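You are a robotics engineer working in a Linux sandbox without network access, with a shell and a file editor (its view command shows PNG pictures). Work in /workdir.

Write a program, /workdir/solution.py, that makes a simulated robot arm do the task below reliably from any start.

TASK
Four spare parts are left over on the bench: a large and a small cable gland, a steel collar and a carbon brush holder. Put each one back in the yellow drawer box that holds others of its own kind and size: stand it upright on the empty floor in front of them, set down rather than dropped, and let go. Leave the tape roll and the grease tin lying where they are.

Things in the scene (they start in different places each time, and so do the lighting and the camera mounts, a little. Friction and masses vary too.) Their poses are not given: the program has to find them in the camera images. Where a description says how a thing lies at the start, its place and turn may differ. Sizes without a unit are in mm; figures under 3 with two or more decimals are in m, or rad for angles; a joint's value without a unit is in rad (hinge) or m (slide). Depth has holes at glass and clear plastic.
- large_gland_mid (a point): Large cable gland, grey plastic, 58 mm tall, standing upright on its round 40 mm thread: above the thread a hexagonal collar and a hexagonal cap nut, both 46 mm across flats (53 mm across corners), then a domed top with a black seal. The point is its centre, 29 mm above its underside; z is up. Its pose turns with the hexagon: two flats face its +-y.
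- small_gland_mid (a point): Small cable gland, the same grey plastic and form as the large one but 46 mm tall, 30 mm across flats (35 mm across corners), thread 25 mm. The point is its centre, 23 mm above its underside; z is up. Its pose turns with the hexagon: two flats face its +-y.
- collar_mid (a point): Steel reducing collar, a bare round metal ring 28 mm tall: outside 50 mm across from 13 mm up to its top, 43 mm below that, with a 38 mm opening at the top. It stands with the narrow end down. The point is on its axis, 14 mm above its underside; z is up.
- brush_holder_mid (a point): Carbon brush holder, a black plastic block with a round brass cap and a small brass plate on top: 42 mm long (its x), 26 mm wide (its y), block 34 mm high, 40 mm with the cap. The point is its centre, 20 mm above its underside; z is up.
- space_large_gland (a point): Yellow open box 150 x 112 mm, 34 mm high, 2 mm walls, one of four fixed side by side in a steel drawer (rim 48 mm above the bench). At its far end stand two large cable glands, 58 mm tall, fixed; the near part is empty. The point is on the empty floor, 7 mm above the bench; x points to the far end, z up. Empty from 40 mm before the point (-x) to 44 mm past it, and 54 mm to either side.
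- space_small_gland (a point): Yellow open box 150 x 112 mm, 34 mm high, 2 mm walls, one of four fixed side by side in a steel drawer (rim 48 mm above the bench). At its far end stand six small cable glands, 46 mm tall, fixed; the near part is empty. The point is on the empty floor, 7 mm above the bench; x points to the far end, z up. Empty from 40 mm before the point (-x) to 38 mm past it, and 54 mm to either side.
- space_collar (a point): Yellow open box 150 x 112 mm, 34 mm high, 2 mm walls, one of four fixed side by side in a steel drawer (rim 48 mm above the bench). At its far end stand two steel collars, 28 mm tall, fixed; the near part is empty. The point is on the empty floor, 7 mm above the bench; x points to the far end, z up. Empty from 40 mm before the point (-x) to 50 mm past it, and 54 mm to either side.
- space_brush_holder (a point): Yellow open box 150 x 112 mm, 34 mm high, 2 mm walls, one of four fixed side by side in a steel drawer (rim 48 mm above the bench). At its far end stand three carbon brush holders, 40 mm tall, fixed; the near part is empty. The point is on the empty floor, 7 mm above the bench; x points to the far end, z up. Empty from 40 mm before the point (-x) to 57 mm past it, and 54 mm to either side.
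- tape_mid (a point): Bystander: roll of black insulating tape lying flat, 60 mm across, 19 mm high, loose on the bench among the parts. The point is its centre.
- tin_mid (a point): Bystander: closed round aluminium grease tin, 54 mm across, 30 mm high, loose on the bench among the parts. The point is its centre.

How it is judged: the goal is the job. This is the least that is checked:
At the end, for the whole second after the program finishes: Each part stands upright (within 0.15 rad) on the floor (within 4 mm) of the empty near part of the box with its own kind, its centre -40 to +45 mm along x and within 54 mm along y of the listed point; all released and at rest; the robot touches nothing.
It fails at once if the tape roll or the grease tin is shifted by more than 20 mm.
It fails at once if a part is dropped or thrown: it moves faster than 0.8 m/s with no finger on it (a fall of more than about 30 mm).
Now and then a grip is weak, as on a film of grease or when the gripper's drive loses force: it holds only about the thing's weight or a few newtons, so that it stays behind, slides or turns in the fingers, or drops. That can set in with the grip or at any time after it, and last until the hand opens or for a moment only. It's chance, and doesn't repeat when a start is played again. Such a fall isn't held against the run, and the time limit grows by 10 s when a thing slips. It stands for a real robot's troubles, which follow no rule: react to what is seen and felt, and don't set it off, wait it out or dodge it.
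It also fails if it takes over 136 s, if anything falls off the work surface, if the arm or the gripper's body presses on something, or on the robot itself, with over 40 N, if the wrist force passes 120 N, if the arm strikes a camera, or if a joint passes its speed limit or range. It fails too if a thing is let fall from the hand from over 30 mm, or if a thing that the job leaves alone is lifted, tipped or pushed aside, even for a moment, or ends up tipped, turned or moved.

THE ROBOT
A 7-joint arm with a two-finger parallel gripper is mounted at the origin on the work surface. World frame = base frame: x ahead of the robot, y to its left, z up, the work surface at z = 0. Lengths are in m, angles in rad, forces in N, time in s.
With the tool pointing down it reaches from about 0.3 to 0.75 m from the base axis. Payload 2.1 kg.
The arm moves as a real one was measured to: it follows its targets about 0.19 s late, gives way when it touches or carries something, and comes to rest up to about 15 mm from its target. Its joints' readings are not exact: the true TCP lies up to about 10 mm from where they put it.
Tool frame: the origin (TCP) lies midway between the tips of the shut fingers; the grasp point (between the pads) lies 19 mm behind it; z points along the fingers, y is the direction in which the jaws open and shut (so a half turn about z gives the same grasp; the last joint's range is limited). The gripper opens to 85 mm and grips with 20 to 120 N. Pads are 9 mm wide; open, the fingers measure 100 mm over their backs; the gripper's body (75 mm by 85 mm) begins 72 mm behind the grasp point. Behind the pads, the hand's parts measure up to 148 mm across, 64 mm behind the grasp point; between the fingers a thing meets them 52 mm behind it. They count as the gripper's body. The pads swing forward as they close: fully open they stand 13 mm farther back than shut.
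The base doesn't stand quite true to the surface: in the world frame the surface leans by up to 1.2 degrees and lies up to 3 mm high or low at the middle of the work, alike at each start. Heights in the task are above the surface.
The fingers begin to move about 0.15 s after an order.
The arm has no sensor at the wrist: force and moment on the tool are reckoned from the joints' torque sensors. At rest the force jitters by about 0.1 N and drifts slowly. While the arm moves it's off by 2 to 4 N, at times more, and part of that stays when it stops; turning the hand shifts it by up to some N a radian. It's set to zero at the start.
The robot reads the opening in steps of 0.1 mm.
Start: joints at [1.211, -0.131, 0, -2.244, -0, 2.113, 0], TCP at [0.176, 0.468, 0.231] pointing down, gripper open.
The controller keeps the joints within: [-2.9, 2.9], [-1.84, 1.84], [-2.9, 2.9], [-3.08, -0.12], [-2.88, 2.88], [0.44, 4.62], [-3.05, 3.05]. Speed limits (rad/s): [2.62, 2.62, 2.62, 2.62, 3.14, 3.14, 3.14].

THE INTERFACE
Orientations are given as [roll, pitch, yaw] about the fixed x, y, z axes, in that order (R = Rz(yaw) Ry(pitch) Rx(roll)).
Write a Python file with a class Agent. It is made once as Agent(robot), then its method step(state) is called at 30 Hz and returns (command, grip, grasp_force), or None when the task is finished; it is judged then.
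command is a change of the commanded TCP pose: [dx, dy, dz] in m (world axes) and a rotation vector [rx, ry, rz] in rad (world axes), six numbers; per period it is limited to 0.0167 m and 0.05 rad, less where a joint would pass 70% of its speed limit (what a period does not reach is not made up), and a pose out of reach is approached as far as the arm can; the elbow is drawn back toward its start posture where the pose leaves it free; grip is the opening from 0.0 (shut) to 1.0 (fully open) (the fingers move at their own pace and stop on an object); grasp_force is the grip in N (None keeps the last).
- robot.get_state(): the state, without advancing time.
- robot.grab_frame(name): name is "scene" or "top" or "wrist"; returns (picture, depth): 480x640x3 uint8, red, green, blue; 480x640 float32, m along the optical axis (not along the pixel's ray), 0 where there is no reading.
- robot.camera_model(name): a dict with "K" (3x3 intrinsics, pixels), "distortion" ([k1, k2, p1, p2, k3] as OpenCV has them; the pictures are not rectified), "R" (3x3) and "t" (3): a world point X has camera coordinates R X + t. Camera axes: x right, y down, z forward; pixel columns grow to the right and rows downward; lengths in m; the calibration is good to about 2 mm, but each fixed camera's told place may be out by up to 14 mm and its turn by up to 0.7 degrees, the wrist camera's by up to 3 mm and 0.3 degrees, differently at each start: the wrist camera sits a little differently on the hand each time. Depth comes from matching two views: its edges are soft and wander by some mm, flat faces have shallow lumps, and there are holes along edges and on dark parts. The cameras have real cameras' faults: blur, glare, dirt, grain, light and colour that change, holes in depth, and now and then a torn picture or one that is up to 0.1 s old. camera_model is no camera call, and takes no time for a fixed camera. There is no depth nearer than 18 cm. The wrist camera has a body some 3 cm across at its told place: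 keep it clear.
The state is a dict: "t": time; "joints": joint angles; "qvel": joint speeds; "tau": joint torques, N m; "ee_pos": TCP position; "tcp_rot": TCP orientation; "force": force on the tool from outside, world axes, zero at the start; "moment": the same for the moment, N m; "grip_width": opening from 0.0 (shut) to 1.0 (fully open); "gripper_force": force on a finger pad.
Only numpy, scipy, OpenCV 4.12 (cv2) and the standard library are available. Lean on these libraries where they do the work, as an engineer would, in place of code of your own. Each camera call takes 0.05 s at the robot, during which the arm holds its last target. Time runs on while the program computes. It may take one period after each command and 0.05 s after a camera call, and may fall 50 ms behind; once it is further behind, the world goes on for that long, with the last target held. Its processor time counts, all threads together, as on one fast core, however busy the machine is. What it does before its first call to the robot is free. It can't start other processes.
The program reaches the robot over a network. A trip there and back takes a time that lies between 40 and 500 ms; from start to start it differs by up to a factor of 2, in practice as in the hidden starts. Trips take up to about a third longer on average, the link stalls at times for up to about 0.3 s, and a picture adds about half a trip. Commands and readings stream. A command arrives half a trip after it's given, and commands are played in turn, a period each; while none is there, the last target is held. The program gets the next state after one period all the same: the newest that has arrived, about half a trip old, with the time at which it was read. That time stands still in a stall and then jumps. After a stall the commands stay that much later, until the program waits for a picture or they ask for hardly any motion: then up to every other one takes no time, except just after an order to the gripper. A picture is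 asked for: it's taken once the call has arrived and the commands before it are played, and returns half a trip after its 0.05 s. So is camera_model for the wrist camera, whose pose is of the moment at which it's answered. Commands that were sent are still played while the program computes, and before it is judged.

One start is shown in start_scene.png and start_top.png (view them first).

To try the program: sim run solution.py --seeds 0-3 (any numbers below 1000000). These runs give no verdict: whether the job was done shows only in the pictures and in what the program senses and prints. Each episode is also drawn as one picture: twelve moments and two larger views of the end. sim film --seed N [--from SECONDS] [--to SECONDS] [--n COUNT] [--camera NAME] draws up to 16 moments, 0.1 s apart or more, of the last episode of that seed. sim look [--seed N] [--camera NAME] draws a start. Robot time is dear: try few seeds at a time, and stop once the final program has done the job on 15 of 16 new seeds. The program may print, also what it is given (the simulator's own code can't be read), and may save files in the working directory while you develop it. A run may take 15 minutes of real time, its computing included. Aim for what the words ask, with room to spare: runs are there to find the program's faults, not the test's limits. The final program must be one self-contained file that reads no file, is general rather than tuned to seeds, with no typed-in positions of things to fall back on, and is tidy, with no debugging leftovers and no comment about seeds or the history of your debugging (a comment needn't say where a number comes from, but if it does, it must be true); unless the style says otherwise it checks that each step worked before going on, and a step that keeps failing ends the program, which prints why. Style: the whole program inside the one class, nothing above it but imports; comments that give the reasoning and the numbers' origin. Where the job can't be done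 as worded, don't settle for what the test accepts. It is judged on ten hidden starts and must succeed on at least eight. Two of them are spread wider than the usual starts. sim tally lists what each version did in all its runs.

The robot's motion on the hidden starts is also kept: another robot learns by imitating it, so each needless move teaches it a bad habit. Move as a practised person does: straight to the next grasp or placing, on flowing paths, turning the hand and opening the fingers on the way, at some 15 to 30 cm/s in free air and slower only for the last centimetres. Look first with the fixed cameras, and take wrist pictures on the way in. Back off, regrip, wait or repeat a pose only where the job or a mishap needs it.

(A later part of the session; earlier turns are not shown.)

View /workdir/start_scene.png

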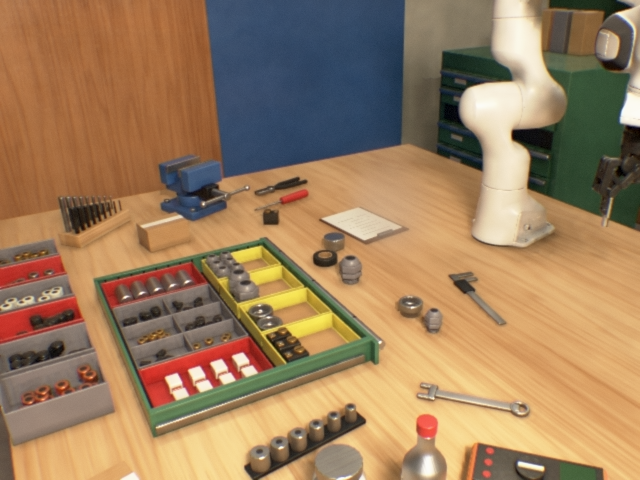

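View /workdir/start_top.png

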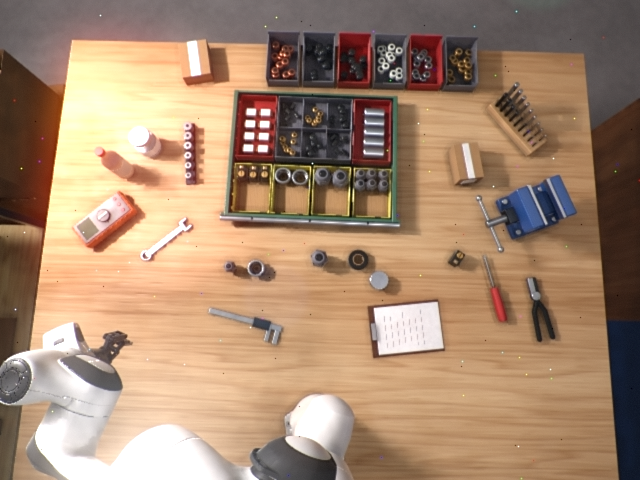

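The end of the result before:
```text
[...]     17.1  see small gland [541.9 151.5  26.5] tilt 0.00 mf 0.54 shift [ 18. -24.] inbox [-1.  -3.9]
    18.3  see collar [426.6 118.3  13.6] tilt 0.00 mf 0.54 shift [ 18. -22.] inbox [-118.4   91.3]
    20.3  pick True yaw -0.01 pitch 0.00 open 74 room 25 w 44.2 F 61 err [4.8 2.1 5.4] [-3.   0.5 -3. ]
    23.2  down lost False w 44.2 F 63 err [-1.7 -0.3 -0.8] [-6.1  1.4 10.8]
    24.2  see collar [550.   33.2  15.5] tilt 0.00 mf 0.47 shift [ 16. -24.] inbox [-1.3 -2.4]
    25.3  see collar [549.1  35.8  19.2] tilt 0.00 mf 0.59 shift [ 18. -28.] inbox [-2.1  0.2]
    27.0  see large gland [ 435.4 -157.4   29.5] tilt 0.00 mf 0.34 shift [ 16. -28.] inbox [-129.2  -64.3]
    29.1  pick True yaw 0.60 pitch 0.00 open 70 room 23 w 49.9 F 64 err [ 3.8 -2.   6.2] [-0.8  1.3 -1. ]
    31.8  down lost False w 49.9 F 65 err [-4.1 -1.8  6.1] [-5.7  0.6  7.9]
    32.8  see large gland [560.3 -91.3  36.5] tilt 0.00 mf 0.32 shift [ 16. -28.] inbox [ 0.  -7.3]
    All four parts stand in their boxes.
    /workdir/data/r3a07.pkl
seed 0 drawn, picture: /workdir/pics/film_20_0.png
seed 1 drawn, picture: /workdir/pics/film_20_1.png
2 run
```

```bash
cd /workdir; cat > lg.py <<'E'
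import pickle,sys,numpy as np
np.set_printoptions(precision=1,suppress=True,linewidth=200,formatter={'float':lambda x:'%6.1f'%x})
e=pickle.load(open('data/%s.pkl'%sys.argv[1],'rb'));a,b=map(float,sys.argv[2:4]);n=int(sys.argv[4])
for i,(st,p,bias,o,t) in enumerate(e['log']):
    if a<st['t']<b and i%n==0: print('%.2f'%st['t'],p[:3]*1e3,(st['ee_pos']-p[:3])*1e3,bias*1e3,st['force'],'%.0f %.1f %.0f'%(o*1e3,st['grip_width']*85,st['gripper_force']),int(t))
E
python3 lg.py r3a07 26.3 33 2
```

View /workdir/pics/film_20_1.png

```text
26.34 [ 453.7 -183.7  118.3] [  34.5   49.2   10.2] [  -4.0   -4.3    5.2   -7.0  -18.6   10.9] [  -2.9    1.6   -1.5] 70 70.0 0 0
26.41 [ 450.9 -188.4  117.5] [  26.9   37.5    8.3] [  -4.0   -4.3    5.2   -6.9  -21.5   12.9] [  -3.2   -1.6   -0.2] 70 70.0 0 0
26.48 [ 450.0 -190.0  117.2] [  18.3   24.8    6.2] [  -4.0   -4.3    5.2   -6.9  -23.7   14.8] [  -2.9    1.0   -0.2] 70 70.0 0 0
26.54 [ 450.0 -190.0  117.2] [  10.2   13.1    4.1] [  -4.0   -4.3    5.1   -6.9  -25.3   16.4] [  -3.0   -0.4   -0.9] 70 70.0 0 0
26.61 [ 450.0 -190.0  117.2] [   3.7    4.1    2.5] [  -4.0   -4.3    5.0   -6.9  -26.4   17.7] [  -2.8    0.7    0.3] 70 70.0 0 0
26.68 [ 450.0 -190.0  117.2] [  -0.9   -1.9    1.4] [  -4.0   -4.3    4.9   -6.9  -26.9   18.7] [  -3.7   -0.2   -0.6] 70 70.0 0 0
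26.74 [ 450.0 -190.0  117.2] [  -3.5   -4.8    0.8] [  -3.9   -4.2    4.8   -6.8  -27.1   19.3] [  -3.2   -0.6   -0.2] 70 70.0 0 0
27.06 [ 450.0 -189.9  117.2] [  -4.0   -3.6    0.7] [  -2.6   -3.0    4.6   -6.3  -25.5   18.0] [  -2.8    0.8   -0.0] 70 70.0 0 0
27.12 [ 450.1 -189.6  117.2] [  -3.9   -3.5    0.7] [  -2.0   -2.5    4.5   -6.0  -24.7   17.5] [  -2.6   -0.4   -0.3] 70 70.0 0 0
27.18 [ 450.3 -189.2  117.2] [  -4.0   -3.9    0.7] [  -1.5   -2.2    4.4   -5.8  -24.0   17.4] [  -3.0   -0.7   -0.4] 70 70.0 0 0
27.26 [ 450.4 -188.6  117.2] [  -4.1   -4.3    0.7] [  -0.9   -1.7    4.3   -5.5  -23.0   17.4] [  -3.2   -0.9   -0.7] 70 70.0 0 0
27.32 [ 450.7 -187.9  117.2] [  -4.0   -4.3    0.7] [  -0.4   -1.3    4.2   -5.2  -22.2   17.4] [  -3.2   -0.2    0.3] 70 70.0 0 0
27.39 [ 450.9 -187.3  116.7] [  -3.8   -4.0    1.2] [   0.0   -1.1    4.1   -4.9  -21.3   17.4] [  -3.8    0.9   -0.8] 70 70.0 0 0
27.46 [ 451.1 -186.6  113.2] [  -3.5   -3.4    4.7] [   0.5   -0.9    4.0   -4.6  -20.5   17.4] [  -3.3   -1.7   -1.7] 70 70.0 0 0
27.52 [ 451.2 -186.1  106.8] [  -3.2   -2.7   11.1] [   0.8   -0.9    3.9   -4.3  -19.6   17.4] [  -4.4   -0.0    0.0] 70 70.0 0 0
27.59 [ 451.4 -185.7   97.7] [  -2.8   -2.0   20.2] [   1.1   -0.9    3.9   -4.1  -18.8   17.4] [  -2.7   -1.3    0.3] 70 70.0 0 0
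27.66 [ 451.4 -185.4   86.7] [  -2.4   -1.1   31.2] [   1.4   -1.0    3.9   -3.8  -17.9   17.4] [  -3.2   -1.3    0.1] 70 70.0 0 0
27.73 [ 451.4 -185.4   74.2] [  -2.3   -0.3   43.3] [   1.7   -1.1    3.9   -3.5  -17.1   17.4] [  -2.6   -0.5    1.2] 70 70.0 0 0
27.79 [ 451.4 -185.4   61.2] [  -2.1    0.3   54.6] [   1.9   -1.2    3.9   -3.2  -16.1   17.4] [  -1.8    0.9    2.3] 70 70.0 0 0
27.86 [ 451.4 -185.4   48.3] [  -2.0    0.5   63.1] [   2.2   -1.4    3.9   -2.6  -15.0   17.4] [  -0.7    1.1    2.1] 70 70.0 0 0
27.93 [ 451.4 -185.4   36.3] [  -2.1    0.8   67.6] [   2.5   -1.5    3.9   -1.9  -13.6   17.4] [  -2.5    0.5    2.2] 70 70.0 0 0
27.99 [ 451.4 -185.4   26.0] [  -2.3    1.0   67.6] [   2.8   -1.6    3.9   -1.1  -12.3   17.4] [  -0.9    0.8    1.4] 70 70.0 0 0
28.06 [ 451.4 -185.4   18.0] [  -2.7    1.2   63.3] [   3.2   -1.8    3.9   -0.2  -11.1   17.7] [  -1.5   -0.1    0.8] 70 70.0 0 0
28.12 [ 451.4 -185.4   12.8] [  -3.0    1.3   55.0] [   3.6   -2.0    3.9    0.5  -10.2   17.8] [  -0.1   -0.3    1.3] 70 70.0 0 0
28.19 [ 451.4 -185.4   10.6] [  -3.3    1.4   43.5] [   4.1   -2.2    3.9    1.2   -9.8   17.1] [  -0.3    0.5    0.7] 70 70.0 0 0
28.26 [ 451.4 -185.4   10.6] [  -4.0    1.6   30.5] [   4.7   -2.4    3.9    1.8   -9.9   16.0] [  -1.4    0.1    1.0] 70 70.0 0 0
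28.32 [ 451.4 -185.4   10.6] [  -5.0    1.9   19.0] [   5.4   -2.7    3.9    2.3  -10.5   14.5] [  -0.5   -1.1   -0.7] 70 70.0 0 0
28.39 [ 451.4 -185.4   10.6] [  -6.1    2.1    9.9] [   6.2   -3.0    3.9    2.6  -11.7   12.9] [   0.0   -1.3   -0.6] 70 70.0 0 0
28.46 [ 451.4 -185.4   10.6] [  -6.5    2.1    3.9] [   7.2   -3.3    3.9    2.8  -13.4   11.3] [  -1.3   -0.1    0.6] 70 70.0 0 0
28.52 [ 451.4 -185.4   10.6] [  -6.0    1.7    1.1] [   8.1   -3.6    3.9    3.0  -15.3    9.7] [  -2.1    1.0   -0.7] 70 70.0 0 0
28.59 [ 451.4 -185.4   10.6] [  -4.8    1.1    0.6] [   8.8   -3.7    3.8    3.0  -17.1    8.3] [  -1.0    0.7   -0.3] 70 70.0 0 0
28.66 [ 451.4 -185.4   10.6] [  -3.0    0.4    1.5] [   8.8   -3.7    3.8    3.0  -17.1    8.3] [  -2.0    0.0   -0.9] 0 70.0 0 1
28.73 [ 451.4 -185.4   10.6] [  -1.1   -0.3    2.6] [   8.8   -3.7    3.8    3.0  -17.1    8.3] [  -1.9    1.1   -1.3] 0 70.0 0 1
28.79 [ 451.4 -185.4   10.6] [   0.3   -0.9    3.4] [   8.8   -3.7    3.8    3.0  -17.1    8.3] [  -1.1   -0.6    0.2] 0 70.0 0 1
28.86 [ 451.4 -185.4   10.6] [   1.2   -1.2    3.9] [   8.8   -3.7    3.8    3.0  -17.1    8.3] [  -2.7    1.2   -0.5] 0 70.0 0 1
28.93 [ 451.4 -185.4   10.6] [   1.6   -1.3    4.1] [   8.8   -3.7    3.8    3.0  -17.1    8.3] [  -1.7    1.5   -1.7] 0 62.8 0 1
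28.99 [ 451.4 -185.4   10.6] [   1.7   -1.2    4.2] [   8.8   -3.7    3.8    3.0  -17.1    8.3] [  -1.5    1.5   -1.5] 0 53.0 0 1
29.06 [ 451.4 -185.4   10.6] [   3.4   -1.9    6.0] [   8.8   -3.7    3.8    3.0  -17.1    8.3] [  -0.9    0.6   -0.6] 0 49.9 64 1
29.12 [ 451.4 -185.4   12.9] [   3.7   -2.0    3.8] [   8.3   -3.5    2.9    3.2  -16.4    7.6] [  -1.2    2.1   -1.7] 0 49.9 64 0
29.19 [ 451.4 -185.4   19.6] [   3.5   -1.8   -3.4] [   7.8   -3.2    2.4    3.3  -15.8    6.9] [  -0.6    0.6   -1.1] 0 49.9 64 0
29.25 [ 451.4 -185.4   29.9] [   3.3   -1.6  -14.1] [   7.3   -3.0    2.3    3.2  -15.3    6.3] [  -1.8    0.8   -1.2] 0 49.9 64 0
29.32 [ 451.4 -185.4   42.5] [   3.1   -1.3  -27.1] [   6.8   -2.7    2.3    3.1  -14.8    5.6] [  -2.5   -0.1    0.1] 0 49.9 64 0
29.39 [ 451.5 -185.4   55.9] [   3.2   -1.3  -40.4] [   6.3   -2.6    2.3    2.9  -14.3    4.9] [  -2.6    0.5   -0.2] 0 49.9 64 0
29.46 [ 454.3 -183.7   68.5] [   0.9   -3.3  -52.4] [   5.8   -2.3    2.3    2.8  -13.7    4.3] [  -1.8    0.2   -1.0] 0 49.9 64 0
29.52 [ 462.1 -179.1   78.8] [  -5.4   -8.4  -60.0] [   5.5   -2.1    2.3    2.8  -12.6    3.9] [  -1.8    0.3   -1.4] 0 49.9 64 0
29.59 [ 474.2 -171.9   85.5] [ -16.2  -15.6  -60.9] [   5.5   -2.0    2.3    2.7  -11.1    3.8] [  -1.5   -0.2   -3.5] 0 49.9 64 0
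29.66 [ 489.7 -162.8   87.8] [ -30.1  -24.4  -53.8] [   5.5   -2.0    2.3    2.4   -9.4    3.8] [  -0.5    0.6   -3.4] 0 49.9 64 0
29.73 [ 507.1 -152.6   87.8] [ -45.0  -33.8  -41.4] [   5.5   -2.0    2.3    1.6   -7.5    3.8] [  -2.6   -0.9   -2.3] 0 49.9 64 0
29.79 [ 525.0 -141.9   87.8] [ -58.1  -42.0  -27.7] [   5.5   -2.0    2.3    0.4   -5.0    3.8] [  -2.0   -0.9   -1.2] 0 49.9 64 0
29.85 [ 542.0 -131.9   87.8] [ -68.5  -48.3  -16.0] [   5.5   -2.0    2.3   -0.8   -2.3    3.8] [  -2.7   -2.0   -0.8] 0 49.9 64 0
29.93 [ 556.6 -123.3   87.8] [ -71.3  -49.5   -3.9] [   5.5   -2.0    2.3   -2.4    2.2    3.8] [  -3.0   -0.3    1.4] 0 49.9 64 0
29.99 [ 567.7 -116.8   87.8] [ -69.2  -46.3    3.7] [   5.5   -2.0    2.3   -3.7    6.6    3.8] [  -3.5    0.1   -0.4] 0 49.9 64 0
30.06 [ 574.2 -112.9   87.8] [ -61.1  -38.4    8.6] [   5.5   -2.0    1.6   -4.8   11.0    3.8] [  -3.1   -1.0    0.6] 0 49.9 64 0
30.12 [ 575.7 -112.0   87.8] [ -47.2  -26.8   11.0] [   5.5   -2.0    0.2   -5.9   15.4    3.8] [  -2.6    0.9    0.5] 0 49.9 64 0
30.19 [ 575.7 -112.0   87.8] [ -32.2  -15.0   11.1] [   5.5   -2.0   -1.3   -6.9   19.7    3.8] [  -2.7    0.8   -0.7] 0 49.9 64 0
30.26 [ 575.7 -112.0   87.8] [ -18.9   -5.1    9.4] [   5.5   -2.0   -2.7   -7.8   23.3    3.8] [  -1.7    0.8   -0.2] 0 49.9 64 0
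30.32 [ 575.7 -112.0   87.8] [  -8.5    1.9    6.4] [   5.5   -2.0   -3.8   -8.8   26.2    3.8] [  -2.7    1.2    0.6] 0 49.9 64 0
30.39 [ 575.7 -112.0   87.8] [  -1.8    5.7    2.5] [   5.5   -2.1   -4.3   -9.6   28.0    3.7] [  -2.9    3.4    0.5] 0 49.9 64 0
30.45 [ 575.7 -112.0   87.8] [   1.3    6.5   -1.0] [   5.4   -2.4   -4.3  -10.3   28.8    2.6] [  -1.7    2.7   -0.2] 0 49.9 64 0
30.52 [ 575.7 -112.0   87.8] [   3.0    5.6   -5.0] [   5.1   -3.3   -3.6  -11.1   28.7   -0.4] [  -3.0    0.7    0.0] 0 49.9 64 0
30.59 [ 575.7 -112.1   87.5] [   3.4    4.8   -7.0] [   4.3   -4.1   -1.8  -11.7   26.6   -3.1] [  -3.0    0.5   -0.6] 0 49.9 64 0
30.85 [ 575.7 -112.5   85.1] [   4.2    3.3   -5.1] [   3.7   -4.6   -0.7  -11.9   24.8   -4.3] [  -2.4    1.1    0.3] 0 49.9 64 0
30.92 [ 575.7 -113.2   80.4] [   4.5    3.7   -0.1] [   3.1   -5.0    0.0  -12.0   23.1   -5.3] [  -2.4    0.5   -0.8] 0 49.9 64 0
30.98 [ 575.7 -113.8   73.9] [   4.6    4.1    6.6] [   2.4   -5.3    0.3  -12.1   21.4   -6.1] [  -2.3    0.4   -0.2] 0 49.9 64 0
31.05 [ 575.7 -114.0   66.1] [   4.6    4.1   14.5] [   1.7   -5.6    0.3  -12.2   19.7   -6.9] [  -3.2    0.6   -1.3] 0 49.9 64 0
31.12 [ 575.7 -114.0   57.4] [   4.5    3.5   23.1] [   1.0   -5.9    0.3  -12.3   18.0   -7.5] [  -3.3    1.3   -0.5] 0 49.9 64 0
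31.18 [ 575.7 -114.0   48.7] [   4.1    2.8   31.3] [   0.4   -6.2    0.3  -12.4   16.2   -7.9] [  -3.5    1.6    0.3] 0 49.9 64 0
31.25 [ 575.7 -114.0   40.6] [   2.8    1.9   37.3] [  -0.0   -6.4    0.3  -12.5   14.0   -8.0] [  -2.4    0.5    0.8] 0 49.9 64 0
31.32 [ 575.7 -114.0   33.5] [   0.8    1.1   40.2] [  -0.2   -6.6    0.3  -12.7   11.0   -7.9] [  -4.0    0.1   -0.5] 0 49.9 64 0
31.38 [ 575.7 -114.0   27.5] [  -0.7    0.3   39.7] [  -0.2   -6.7    0.3  -13.0    7.5   -7.6] [  -2.0    0.6    1.1] 0 49.9 64 0
31.45 [ 575.7 -114.0   23.3] [  -1.9   -0.3   35.8] [   0.1   -6.7    0.3  -13.3    3.9   -7.0] [  -2.8   -0.3   -0.1] 0 49.9 64 0
31.52 [ 575.7 -114.0   20.9] [  -2.9   -0.9   29.0] [   0.5   -6.5    0.3  -13.5    0.3   -6.3] [  -4.1    1.5   -0.5] 0 49.9 64 0
31.58 [ 575.7 -114.0   18.9] [  -3.7   -1.2   21.9] [   1.0   -6.4    0.3  -13.6   -3.2   -5.6] [  -3.8    0.3    0.8] 0 49.9 64 0
31.65 [ 575.7 -114.0   16.6] [  -4.1   -1.5   15.8] [   1.6   -6.2    0.3  -13.5   -6.6   -4.7] [  -3.3    1.6   -0.2] 0 49.9 64 0
31.72 [ 575.7 -114.0   14.2] [  -4.2   -1.7   11.4] [   2.2   -5.9    0.3  -13.3   -9.7   -3.9] [  -4.0    0.5    0.3] 0 49.9 64 0
31.78 [ 575.7 -114.0   22.0] [  -3.4   -2.0    1.0] [   2.2   -5.9    0.3  -13.3   -9.7   -3.9] [  -4.2    1.0    1.2] 66 49.9 64 1
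31.85 [ 575.7 -114.0   22.0] [  -1.8   -2.4    0.9] [   2.2   -5.9    0.3  -13.3   -9.7   -3.9] [  -4.9    1.1    2.8] 66 49.9 64 1
31.92 [ 575.7 -114.0   22.0] [  -0.8   -2.6    0.8] [   2.2   -5.9    0.3  -13.3   -9.7   -3.9] [  -4.4    1.9    3.9] 66 49.9 65 1
31.98 [ 575.7 -114.0   22.0] [  -0.2   -2.7    0.9] [   2.2   -5.9    0.3  -13.3   -9.7   -3.9] [  -3.5    2.1    0.7] 66 49.9 64 1
32.05 [ 575.7 -114.0   22.0] [  -0.2   -2.7    0.9] [   2.2   -5.9    0.3  -13.3   -9.7   -3.9] [  -3.5    1.9    0.6] 66 57.1 0 1
32.12 [ 575.7 -114.0   26.5] [  -0.2   -2.7   -3.6] [   2.2   -5.5    0.3  -12.6  -10.3   -3.0] [  -3.5    1.5   -0.1] 66 65.4 0 0
32.18 [ 575.7 -114.0   39.1] [  -0.1   -2.7  -16.3] [   2.2   -5.1    0.3  -11.8  -10.9   -2.2] [  -3.7    1.6    0.1] 66 65.9 0 0
32.25 [ 575.7 -114.0   57.6] [  -0.1   -2.8  -34.7] [   2.2   -4.7    0.3  -11.1  -11.5   -1.4] [  -3.9    1.3    0.1] 66 65.9 0 0
32.32 [ 575.7 -114.0   78.3] [  -0.0   -2.8  -55.5] [   2.2   -4.3    0.3  -10.3  -12.1   -0.5] [  -4.2    1.1    0.3] 66 65.9 0 0
32.38 [ 575.7 -114.0   97.5] [   0.2   -2.8  -74.2] [   2.2   -3.9    0.3   -9.5  -12.6    0.3] [  -3.8    1.5   -1.0] 66 65.9 0 0
32.45 [ 575.7 -114.0  111.5] [   1.9   -3.1  -84.9] [   2.0   -3.5    0.3   -8.7  -12.6    1.2] [  -4.1   -0.0   -1.6] 66 65.9 0 0
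32.52 [ 575.7 -114.0  117.7] [   4.4   -3.4  -82.8] [   1.5   -3.0    0.3   -7.6  -11.4    2.0] [  -3.5    0.4   -2.0] 66 65.9 0 0
32.58 [ 575.7 -114.0  117.8] [   6.4   -3.6  -69.2] [  -0.4   -2.3    0.3   -6.2   -6.7    3.3] [  -4.1    1.0   -2.6] 66 65.9 0 0
32.83 [ 575.7 -114.0  117.8] [   9.3   -2.4   -4.7] [  -1.8   -1.9    0.3   -5.4   -2.6    4.1] [  -2.7   -0.5    2.1] 66 65.9 0 0
32.90 [ 575.7 -114.0  117.8] [   8.9   -2.1    2.8] [  -3.1   -1.6    0.2   -4.6    1.8    4.8] [  -2.6    0.6    1.5] 66 65.9 0 0
32.97 [ 575.7 -114.0  117.8] [   8.3   -1.8    5.1] [  -3.7   -1.5   -0.0   -4.2    4.0    5.2] [  -3.2    0.9    1.9] 66 65.9 0 0
```

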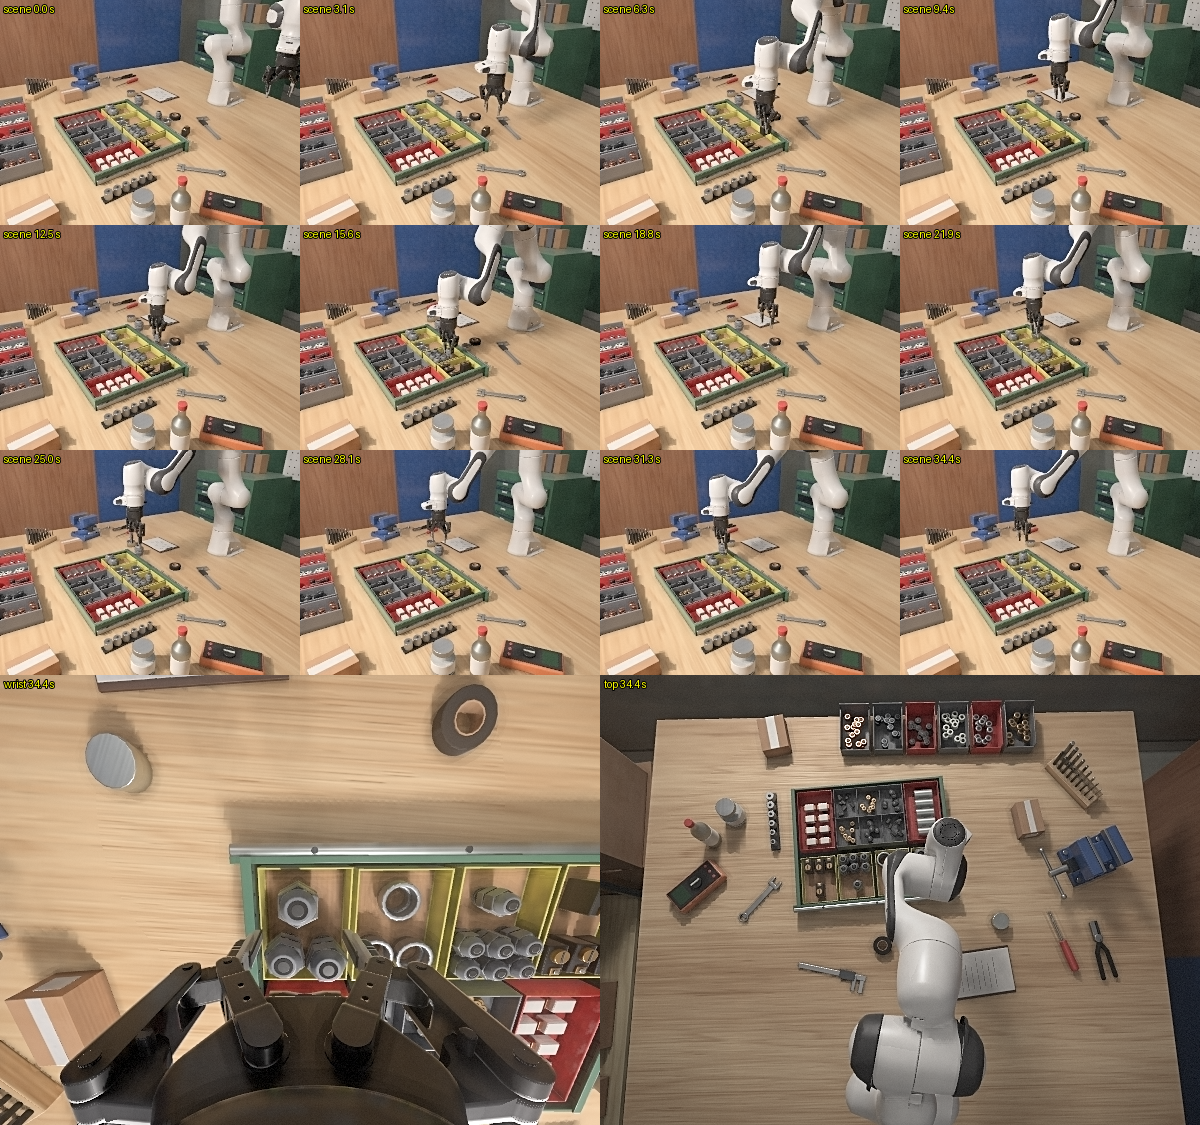

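```bash
cd /workdir; cat > sysid.py <<'E'
import pickle,numpy as np,sys
from scipy.spatial.transform import Rotation as Ro
np.set_printoptions(precision=2,suppress=True,linewidth=200)
A=[0,0,0,.0825,-.0825,0,.088];Dd=[.333,0,.316,0,.384,0,0];AL=np.array([0,-1,1,1,-1,1,1])*np.pi/2
def jac(q,tcp):
    R=np.eye(3);p=np.zeros(3);J=[]
    for a,d,al,t in zip(A,Dd,AL,q):
        p=p+R@[a,0,0];R=R@Ro.from_euler('XZ',[al,t]).as_matrix();p=p+R[:,2]*d
        J.append(np.r_[np.cross(R[:,2],tcp-p),R[:,2]])
    return np.array(J).T,R.T@(tcp-p)
S=[]
for n in ['e00','e01']+sys.argv[1:]:
    L=pickle.load(open(f'data/{n}.pkl','rb'))['log']
    t=np.array([l[0]['t'] for l in L]);q=np.array([l[0]['joints'] for l in L]);qd=np.array([l[0]['qvel'] for l in L])
    P=np.array([l[0]['ee_pos'] for l in L]);Rm=Ro.from_euler('xyz',[l[0]['tcp_rot'] for l in L])
    if n[0]=='e': C=np.array([l[1][:3] for l in L]);Rc=Ro.from_euler('xyz',[[np.pi,.0028,l[1][3]] for l in L]);ok=np.ones(len(L),bool)
    else:
        C=np.array([l[1][:3]+l[2][:3] for l in L]);Rc=Ro.from_rotvec([l[2][3:] for l in L])*Ro.from_euler('xyz',[[np.pi,l[1][4],l[1][3]] for l in L]);ok=np.convolve([l[4] for l in L],np.ones(9),'same')==0
    k=np.clip(np.searchsorted(t,t-.1,'right')-1,0,None)
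    E=np.c_[C[k]-P,(Rc[k]*Rm.inv()).as_rotvec()]
    J=np.array([jac(a,b)[0] for a,b in zip(q,P)]);print(jac(q[0],P[0])[1]*1e3,jac(q[300],P[300])[1]*1e3)
    S.append((t,q,qd,E,J,ok))
W=np.array([1,1,1,.2,.2,.2])
for x0 in (.0003,.001,.003,.01):
    X=[];Y=[];V=[]
    for t,q,qd,E,J,ok in S:
        s=np.zeros_like(q)
        for i in range(1,len(q)):
            d=q[i]-q[i-1];s[i]=s[i-1]+(np.sign(d)-s[i-1])*(1-np.exp(-abs(d)/x0))
        from scipy.ndimage import gaussian_filter1d as g
        qdd=g(qd,1.5,axis=0,order=1)*30
        F=np.concatenate([J*f[:,None,:] for f in (s,qd,qdd,np.ones_like(s))],2)
        X.append(F[ok]);Y.append(E[ok]);V.append(abs(qd).max(1)[ok])
    X=np.concatenate(X);Y=np.concatenate(Y);V=np.concatenate(V);w=1/(1+V*8)
    c=np.linalg.lstsq((X*W[:,None]*w[:,None,None]).reshape(-1,28),(Y*W*w[:,None]).ravel(),rcond=1e-3)[0]
    r=Y-X@c;sl=V<.03
    print(x0,'slow raw',Y[sl].std(0)*1e3,'res',r[sl].std(0)*1e3,'all',r.std(0)*1e3);print(c.reshape(4,7)*1e3)
E
python3 sysid.py r3a07 r4b76
```

```text
[  0.    -0.   298.43] [  0.    -0.   298.43]
[ -0.    -0.   298.43] [  0.    -0.   298.43]
[  0.    -0.   298.43] [  0.    -0.   298.43]
[  0.    -0.   298.43] [ -0.    -0.   298.43]
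0.0003 slow raw [ 4.28  3.51 10.63  9.85 13.03 13.21] res [3.46 2.25 8.58 5.86 7.96 7.64] all [ 4.62  3.58  7.1   7.16 11.06 10.52]
[[  2.46   2.39   1.15   1.39  11.46   9.9   12.23]
 [180.46 228.54 187.46 237.49 207.1  259.14 206.94]
 [ 22.99  26.03  21.81  21.45  27.43  27.18  18.93]
 [ -2.1   -8.01   1.05   0.66   1.24  -4.11  -1.79]]
0.001 slow raw [ 4.28  3.51 10.63  9.85 13.03 13.21] res [3.51 2.47 8.61 6.77 7.8  7.48] all [ 4.64  3.69  7.16  7.83 11.28 11.  ]
[[  1.77   1.81   0.07   0.52   8.15   8.67  11.46]
 [184.39 233.8  196.52 242.36 285.64 265.36 210.68]
 [ 22.78  26.3   21.83  21.84  27.56  27.91  19.17]
 [ -2.75  -7.97   1.76   0.83   1.84  -4.38  -2.17]]
0.003 slow raw [ 4.28  3.51 10.63  9.85 13.03 13.21] res [3.48 2.54 8.65 7.5  7.82 7.5 ] all [ 4.65  3.74  7.22  8.26 11.45 11.36]
[[  1.18   1.3   -1.1    0.31   6.11   8.17  11.18]
 [186.56 236.96 207.98 243.45 334.65 268.91 212.81]
 [ 22.44  26.46  20.89  22.1   28.69  28.66  19.54]
 [ -4.26  -7.92   3.37   0.88   1.69  -4.51  -2.18]]
0.01 slow raw [ 4.28  3.51 10.63  9.85 13.03 13.21] res [3.38 2.47 8.67 8.01 7.92 7.63] all [ 4.65  3.73  7.25  8.6  11.72 11.7 ]
[[  0.46   1.02  -2.43   1.02   4.49   8.86  11.09]
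 [191.49 237.63 213.7  240.33 373.41 269.92 214.55]
 [ 22.13  26.69  19.06  22.51  28.17  29.83  20.2 ]
 [ -5.98  -7.9    5.3    0.74   0.97  -4.68  -1.96]]
```

```bash
cd /workdir; cat >> sysid.py <<'E'
print('--- cross-track only')
for x0 in (.0002,.0006,.002):
  X=[];Y=[];V=[];T=[]
  for n,(t,q,qd,E,J,ok) in enumerate(S):
    s=np.zeros_like(q)
    for i in range(1,len(q)):
        d=q[i]-q[i-1];s[i]=s[i-1]+(np.sign(d)-s[i-1])*(1-np.exp(-abs(d)/x0))
    qdd=g(qd,1.5,axis=0,order=1)*30
    G=np.zeros_like(s)+1
    F=np.concatenate([J*f[:,None,:] for f in (s,qd,qdd,G)],2)*W[:,None];Ew=E*W
    for i in np.where(ok)[0]:
        B=np.array([J[i]@qd[i]*W/.01]+[Ew[i]/.02*(np.linalg.norm(Ew[i])>.012)]).T
        Ci=np.linalg.inv(np.eye(6)+B@B.T);Lc=np.linalg.cholesky(Ci).T
        X.append(Lc@F[i]);Y.append(Lc@Ew[i]);T.append((n,t[i],F[i],Ew[i]))
  X=np.array(X);Y=np.array(Y);w=np.ones(len(X));c0=np.r_[np.zeros(7),np.ones(7)*.21,np.ones(7)*.022,np.zeros(7)]
  for it in range(5):
    Aa=(X*w[:,None,None]).reshape(-1,28);c=c0+np.linalg.solve(Aa.T@Aa+np.eye(28)*.05,Aa.T@((Y-X@c0)*w[:,None]).ravel());r=Y-X@c;w=1/np.sqrt(1+(r**2).sum(1)/.003**2)
  print(x0,np.median(abs(Y-X@c0),0)*1e3,np.median(abs(r),0)*1e3);print(c.reshape(4,7)*1e3)
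  if x0==.0006:
    for n,t,F,e in T[::3]:
      if n==2 and 26.5<t<32: print('%.2f'%t,e[:2]*1e3,(F@c)[:2]*1e3,np.array([(F[0]*c)[k*7:k*7+7].sum() for k in range(4)])*1e3)
E
python3 sysid.py r3a07 r4b76 | sed -n '/cross/,$p'
```

```text
--- cross-track only
0.0002 [3.57 2.12 2.34 1.64 2.45 1.32] [2.36 1.46 1.63 0.91 0.92 0.57]
[[  2.24   2.77   0.76   2.74  10.89  12.43  12.31]
 [167.87 229.38 191.01 232.46 213.63 250.27 192.37]
 [ 20.47  25.51  19.7   19.6   13.94  20.88  14.21]
 [  0.17  -2.07  -1.29   3.72   2.59  -4.06  -2.38]]
0.0006 [3.57 2.12 2.34 1.64 2.45 1.32] [2.42 1.59 1.63 1.02 1.04 0.48]
[[  1.43   2.22  -0.32   2.11   8.28  10.96  11.71]
 [169.58 227.57 195.02 229.92 225.35 248.87 190.79]
 [ 20.14  25.91  19.36  19.97  13.8   21.12  14.39]
 [ -0.12  -2.06  -0.94   3.76   3.06  -4.22  -2.81]]
26.57 [-10.47 -12.08] [ -7.23 -14.09] [  1.93 -18.37   8.15   1.06]
26.68 [-3.09 -2.39] [ 1.29 -0.9 ] [ 1.9  -9.91  8.24  1.06]
26.77 [0.22 1.19] [5.92 3.33] [ 1.88 -2.78  5.76  1.06]
27.12 [ 0.62 -0.38] [ 3.69 -2.23] [1.77 0.49 0.36 1.06]
27.23 [1.82 0.83] [ 3.41 -1.26] [1.82 0.17 0.36 1.06]
27.32 [2.11 0.92] [4.85 1.18] [1.82 1.27 0.69 1.06]
27.43 [2.94 1.39] [4.52 1.38] [1.67 1.63 0.15 1.06]
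27.52 [2.83 0.47] [4.15 0.88] [ 1.62  1.58 -0.12  1.07]
27.62 [3.23 0.12] [ 3.46 -0.15] [ 1.6   1.3  -0.51  1.07]
27.73 [ 3.47 -0.81] [ 2.7  -1.57] [ 1.44  0.87 -0.67  1.07]
27.82 [ 3.54 -1.49] [ 2.03 -2.84] [ 0.93  1.55 -1.54  1.08]
27.93 [ 4.18 -2.09] [ 2.65 -0.95] [ 1.5   1.46 -1.43  1.13]
28.02 [ 4.85 -2.52] [ 3.96 -1.5 ] [ 1.4   1.51 -0.15  1.2 ]
28.12 [ 6.04 -3.04] [ 5.33 -2.11] [1.28 1.69 1.08 1.28]
28.23 [ 7.22 -3.48] [ 3.77 -1.79] [1.16 0.41 0.84 1.35]
28.32 [ 9.15 -4.08] [ 3.68 -2.07] [ 1.23 -2.15  3.19  1.42]
28.43 [11.76 -4.81] [10.72 -4.76] [ 3.32 -0.25  6.19  1.46]
29.25 [ 4.98 -1.89] [ 4.41 -2.09] [ 3.08 -0.73  0.61  1.45]
29.36 [ 4.17 -1.66] [ 6.46 -3.49] [2.93 0.28 1.79 1.45]
29.46 [ 2.78 -1.06] [13.48 -5.44] [4.02 3.56 4.45 1.44]
29.56 [0.93 0.2 ] [6.5  0.64] [-1.29  3.21  3.16  1.43]
29.66 [13.65  9.42] [11.68  4.47] [-1.29  3.87  7.72  1.39]
29.76 [22.88 15.76] [24.95 14.94] [-1.33 13.2  11.75  1.32]
29.85 [39.04 25.66] [37.9  25.16] [-1.45 26.54 11.56  1.26]
29.96 [55.75 34.32] [46.2  34.34] [-2.44 40.01  7.43  1.2 ]
30.06 [49.03 26.03] [48.52 31.14] [-2.63 47.4   2.58  1.17]
30.16 [43.46 17.76] [42.07 19.52] [-2.67 47.71 -4.11  1.15]
30.26 [24.31  3.05] [26.18  4.75] [ -2.71  38.45 -10.71   1.15]
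30.36 [10.13 -6.23] [ 7.17 -7.11] [ -2.74  21.39 -12.62   1.15]
30.45 [ 4.13 -8.52] [-0.73 -9.12] [-2.76  7.84 -6.97  1.16]
30.56 [ 2.17 -7.59] [-0.6  -2.64] [-2.73  1.41 -0.46  1.17]
30.85 [ 0.11 -7.04] [-0.13 -0.45] [-2.72  0.97  0.45  1.17]
30.95 [-0.53 -7.04] [-1.74 -0.46] [-2.71  0.36 -0.56  1.17]
31.05 [-1.88 -8.71] [-2.45 -2.23] [-2.57 -0.38 -0.67  1.17]
31.15 [-2.32 -8.58] [-5.8  -4.01] [-2.84 -1.07 -3.07  1.17]
31.25 [-2.07 -7.95] [-12.26  -2.91] [-4.13 -6.4  -2.9   1.18]
31.35 [-0.02 -7.16] [-0.02 -4.4 ] [ 1.21 -3.8   1.36  1.21]
31.45 [ 1.67 -6.27] [ 1.43 -3.49] [ 1.19 -1.95  0.93  1.25]
31.55 [ 3.39 -5.62] [ 3.69 -3.28] [ 1.15 -0.8   2.02  1.31]
0.002 [3.57 2.12 2.34 1.64 2.45 1.32] [2.45 1.64 1.63 1.16 1.14 0.49]
[[  0.88   1.93  -1.21   1.6    6.08   9.69  11.18]
 [170.17 225.8  197.99 227.98 235.63 248.04 189.81]
 [ 20.06  26.46  18.77  20.48  14.31  21.6   14.78]
 [ -1.37  -2.2    0.44   3.71   3.17  -4.3   -3.03]]
```

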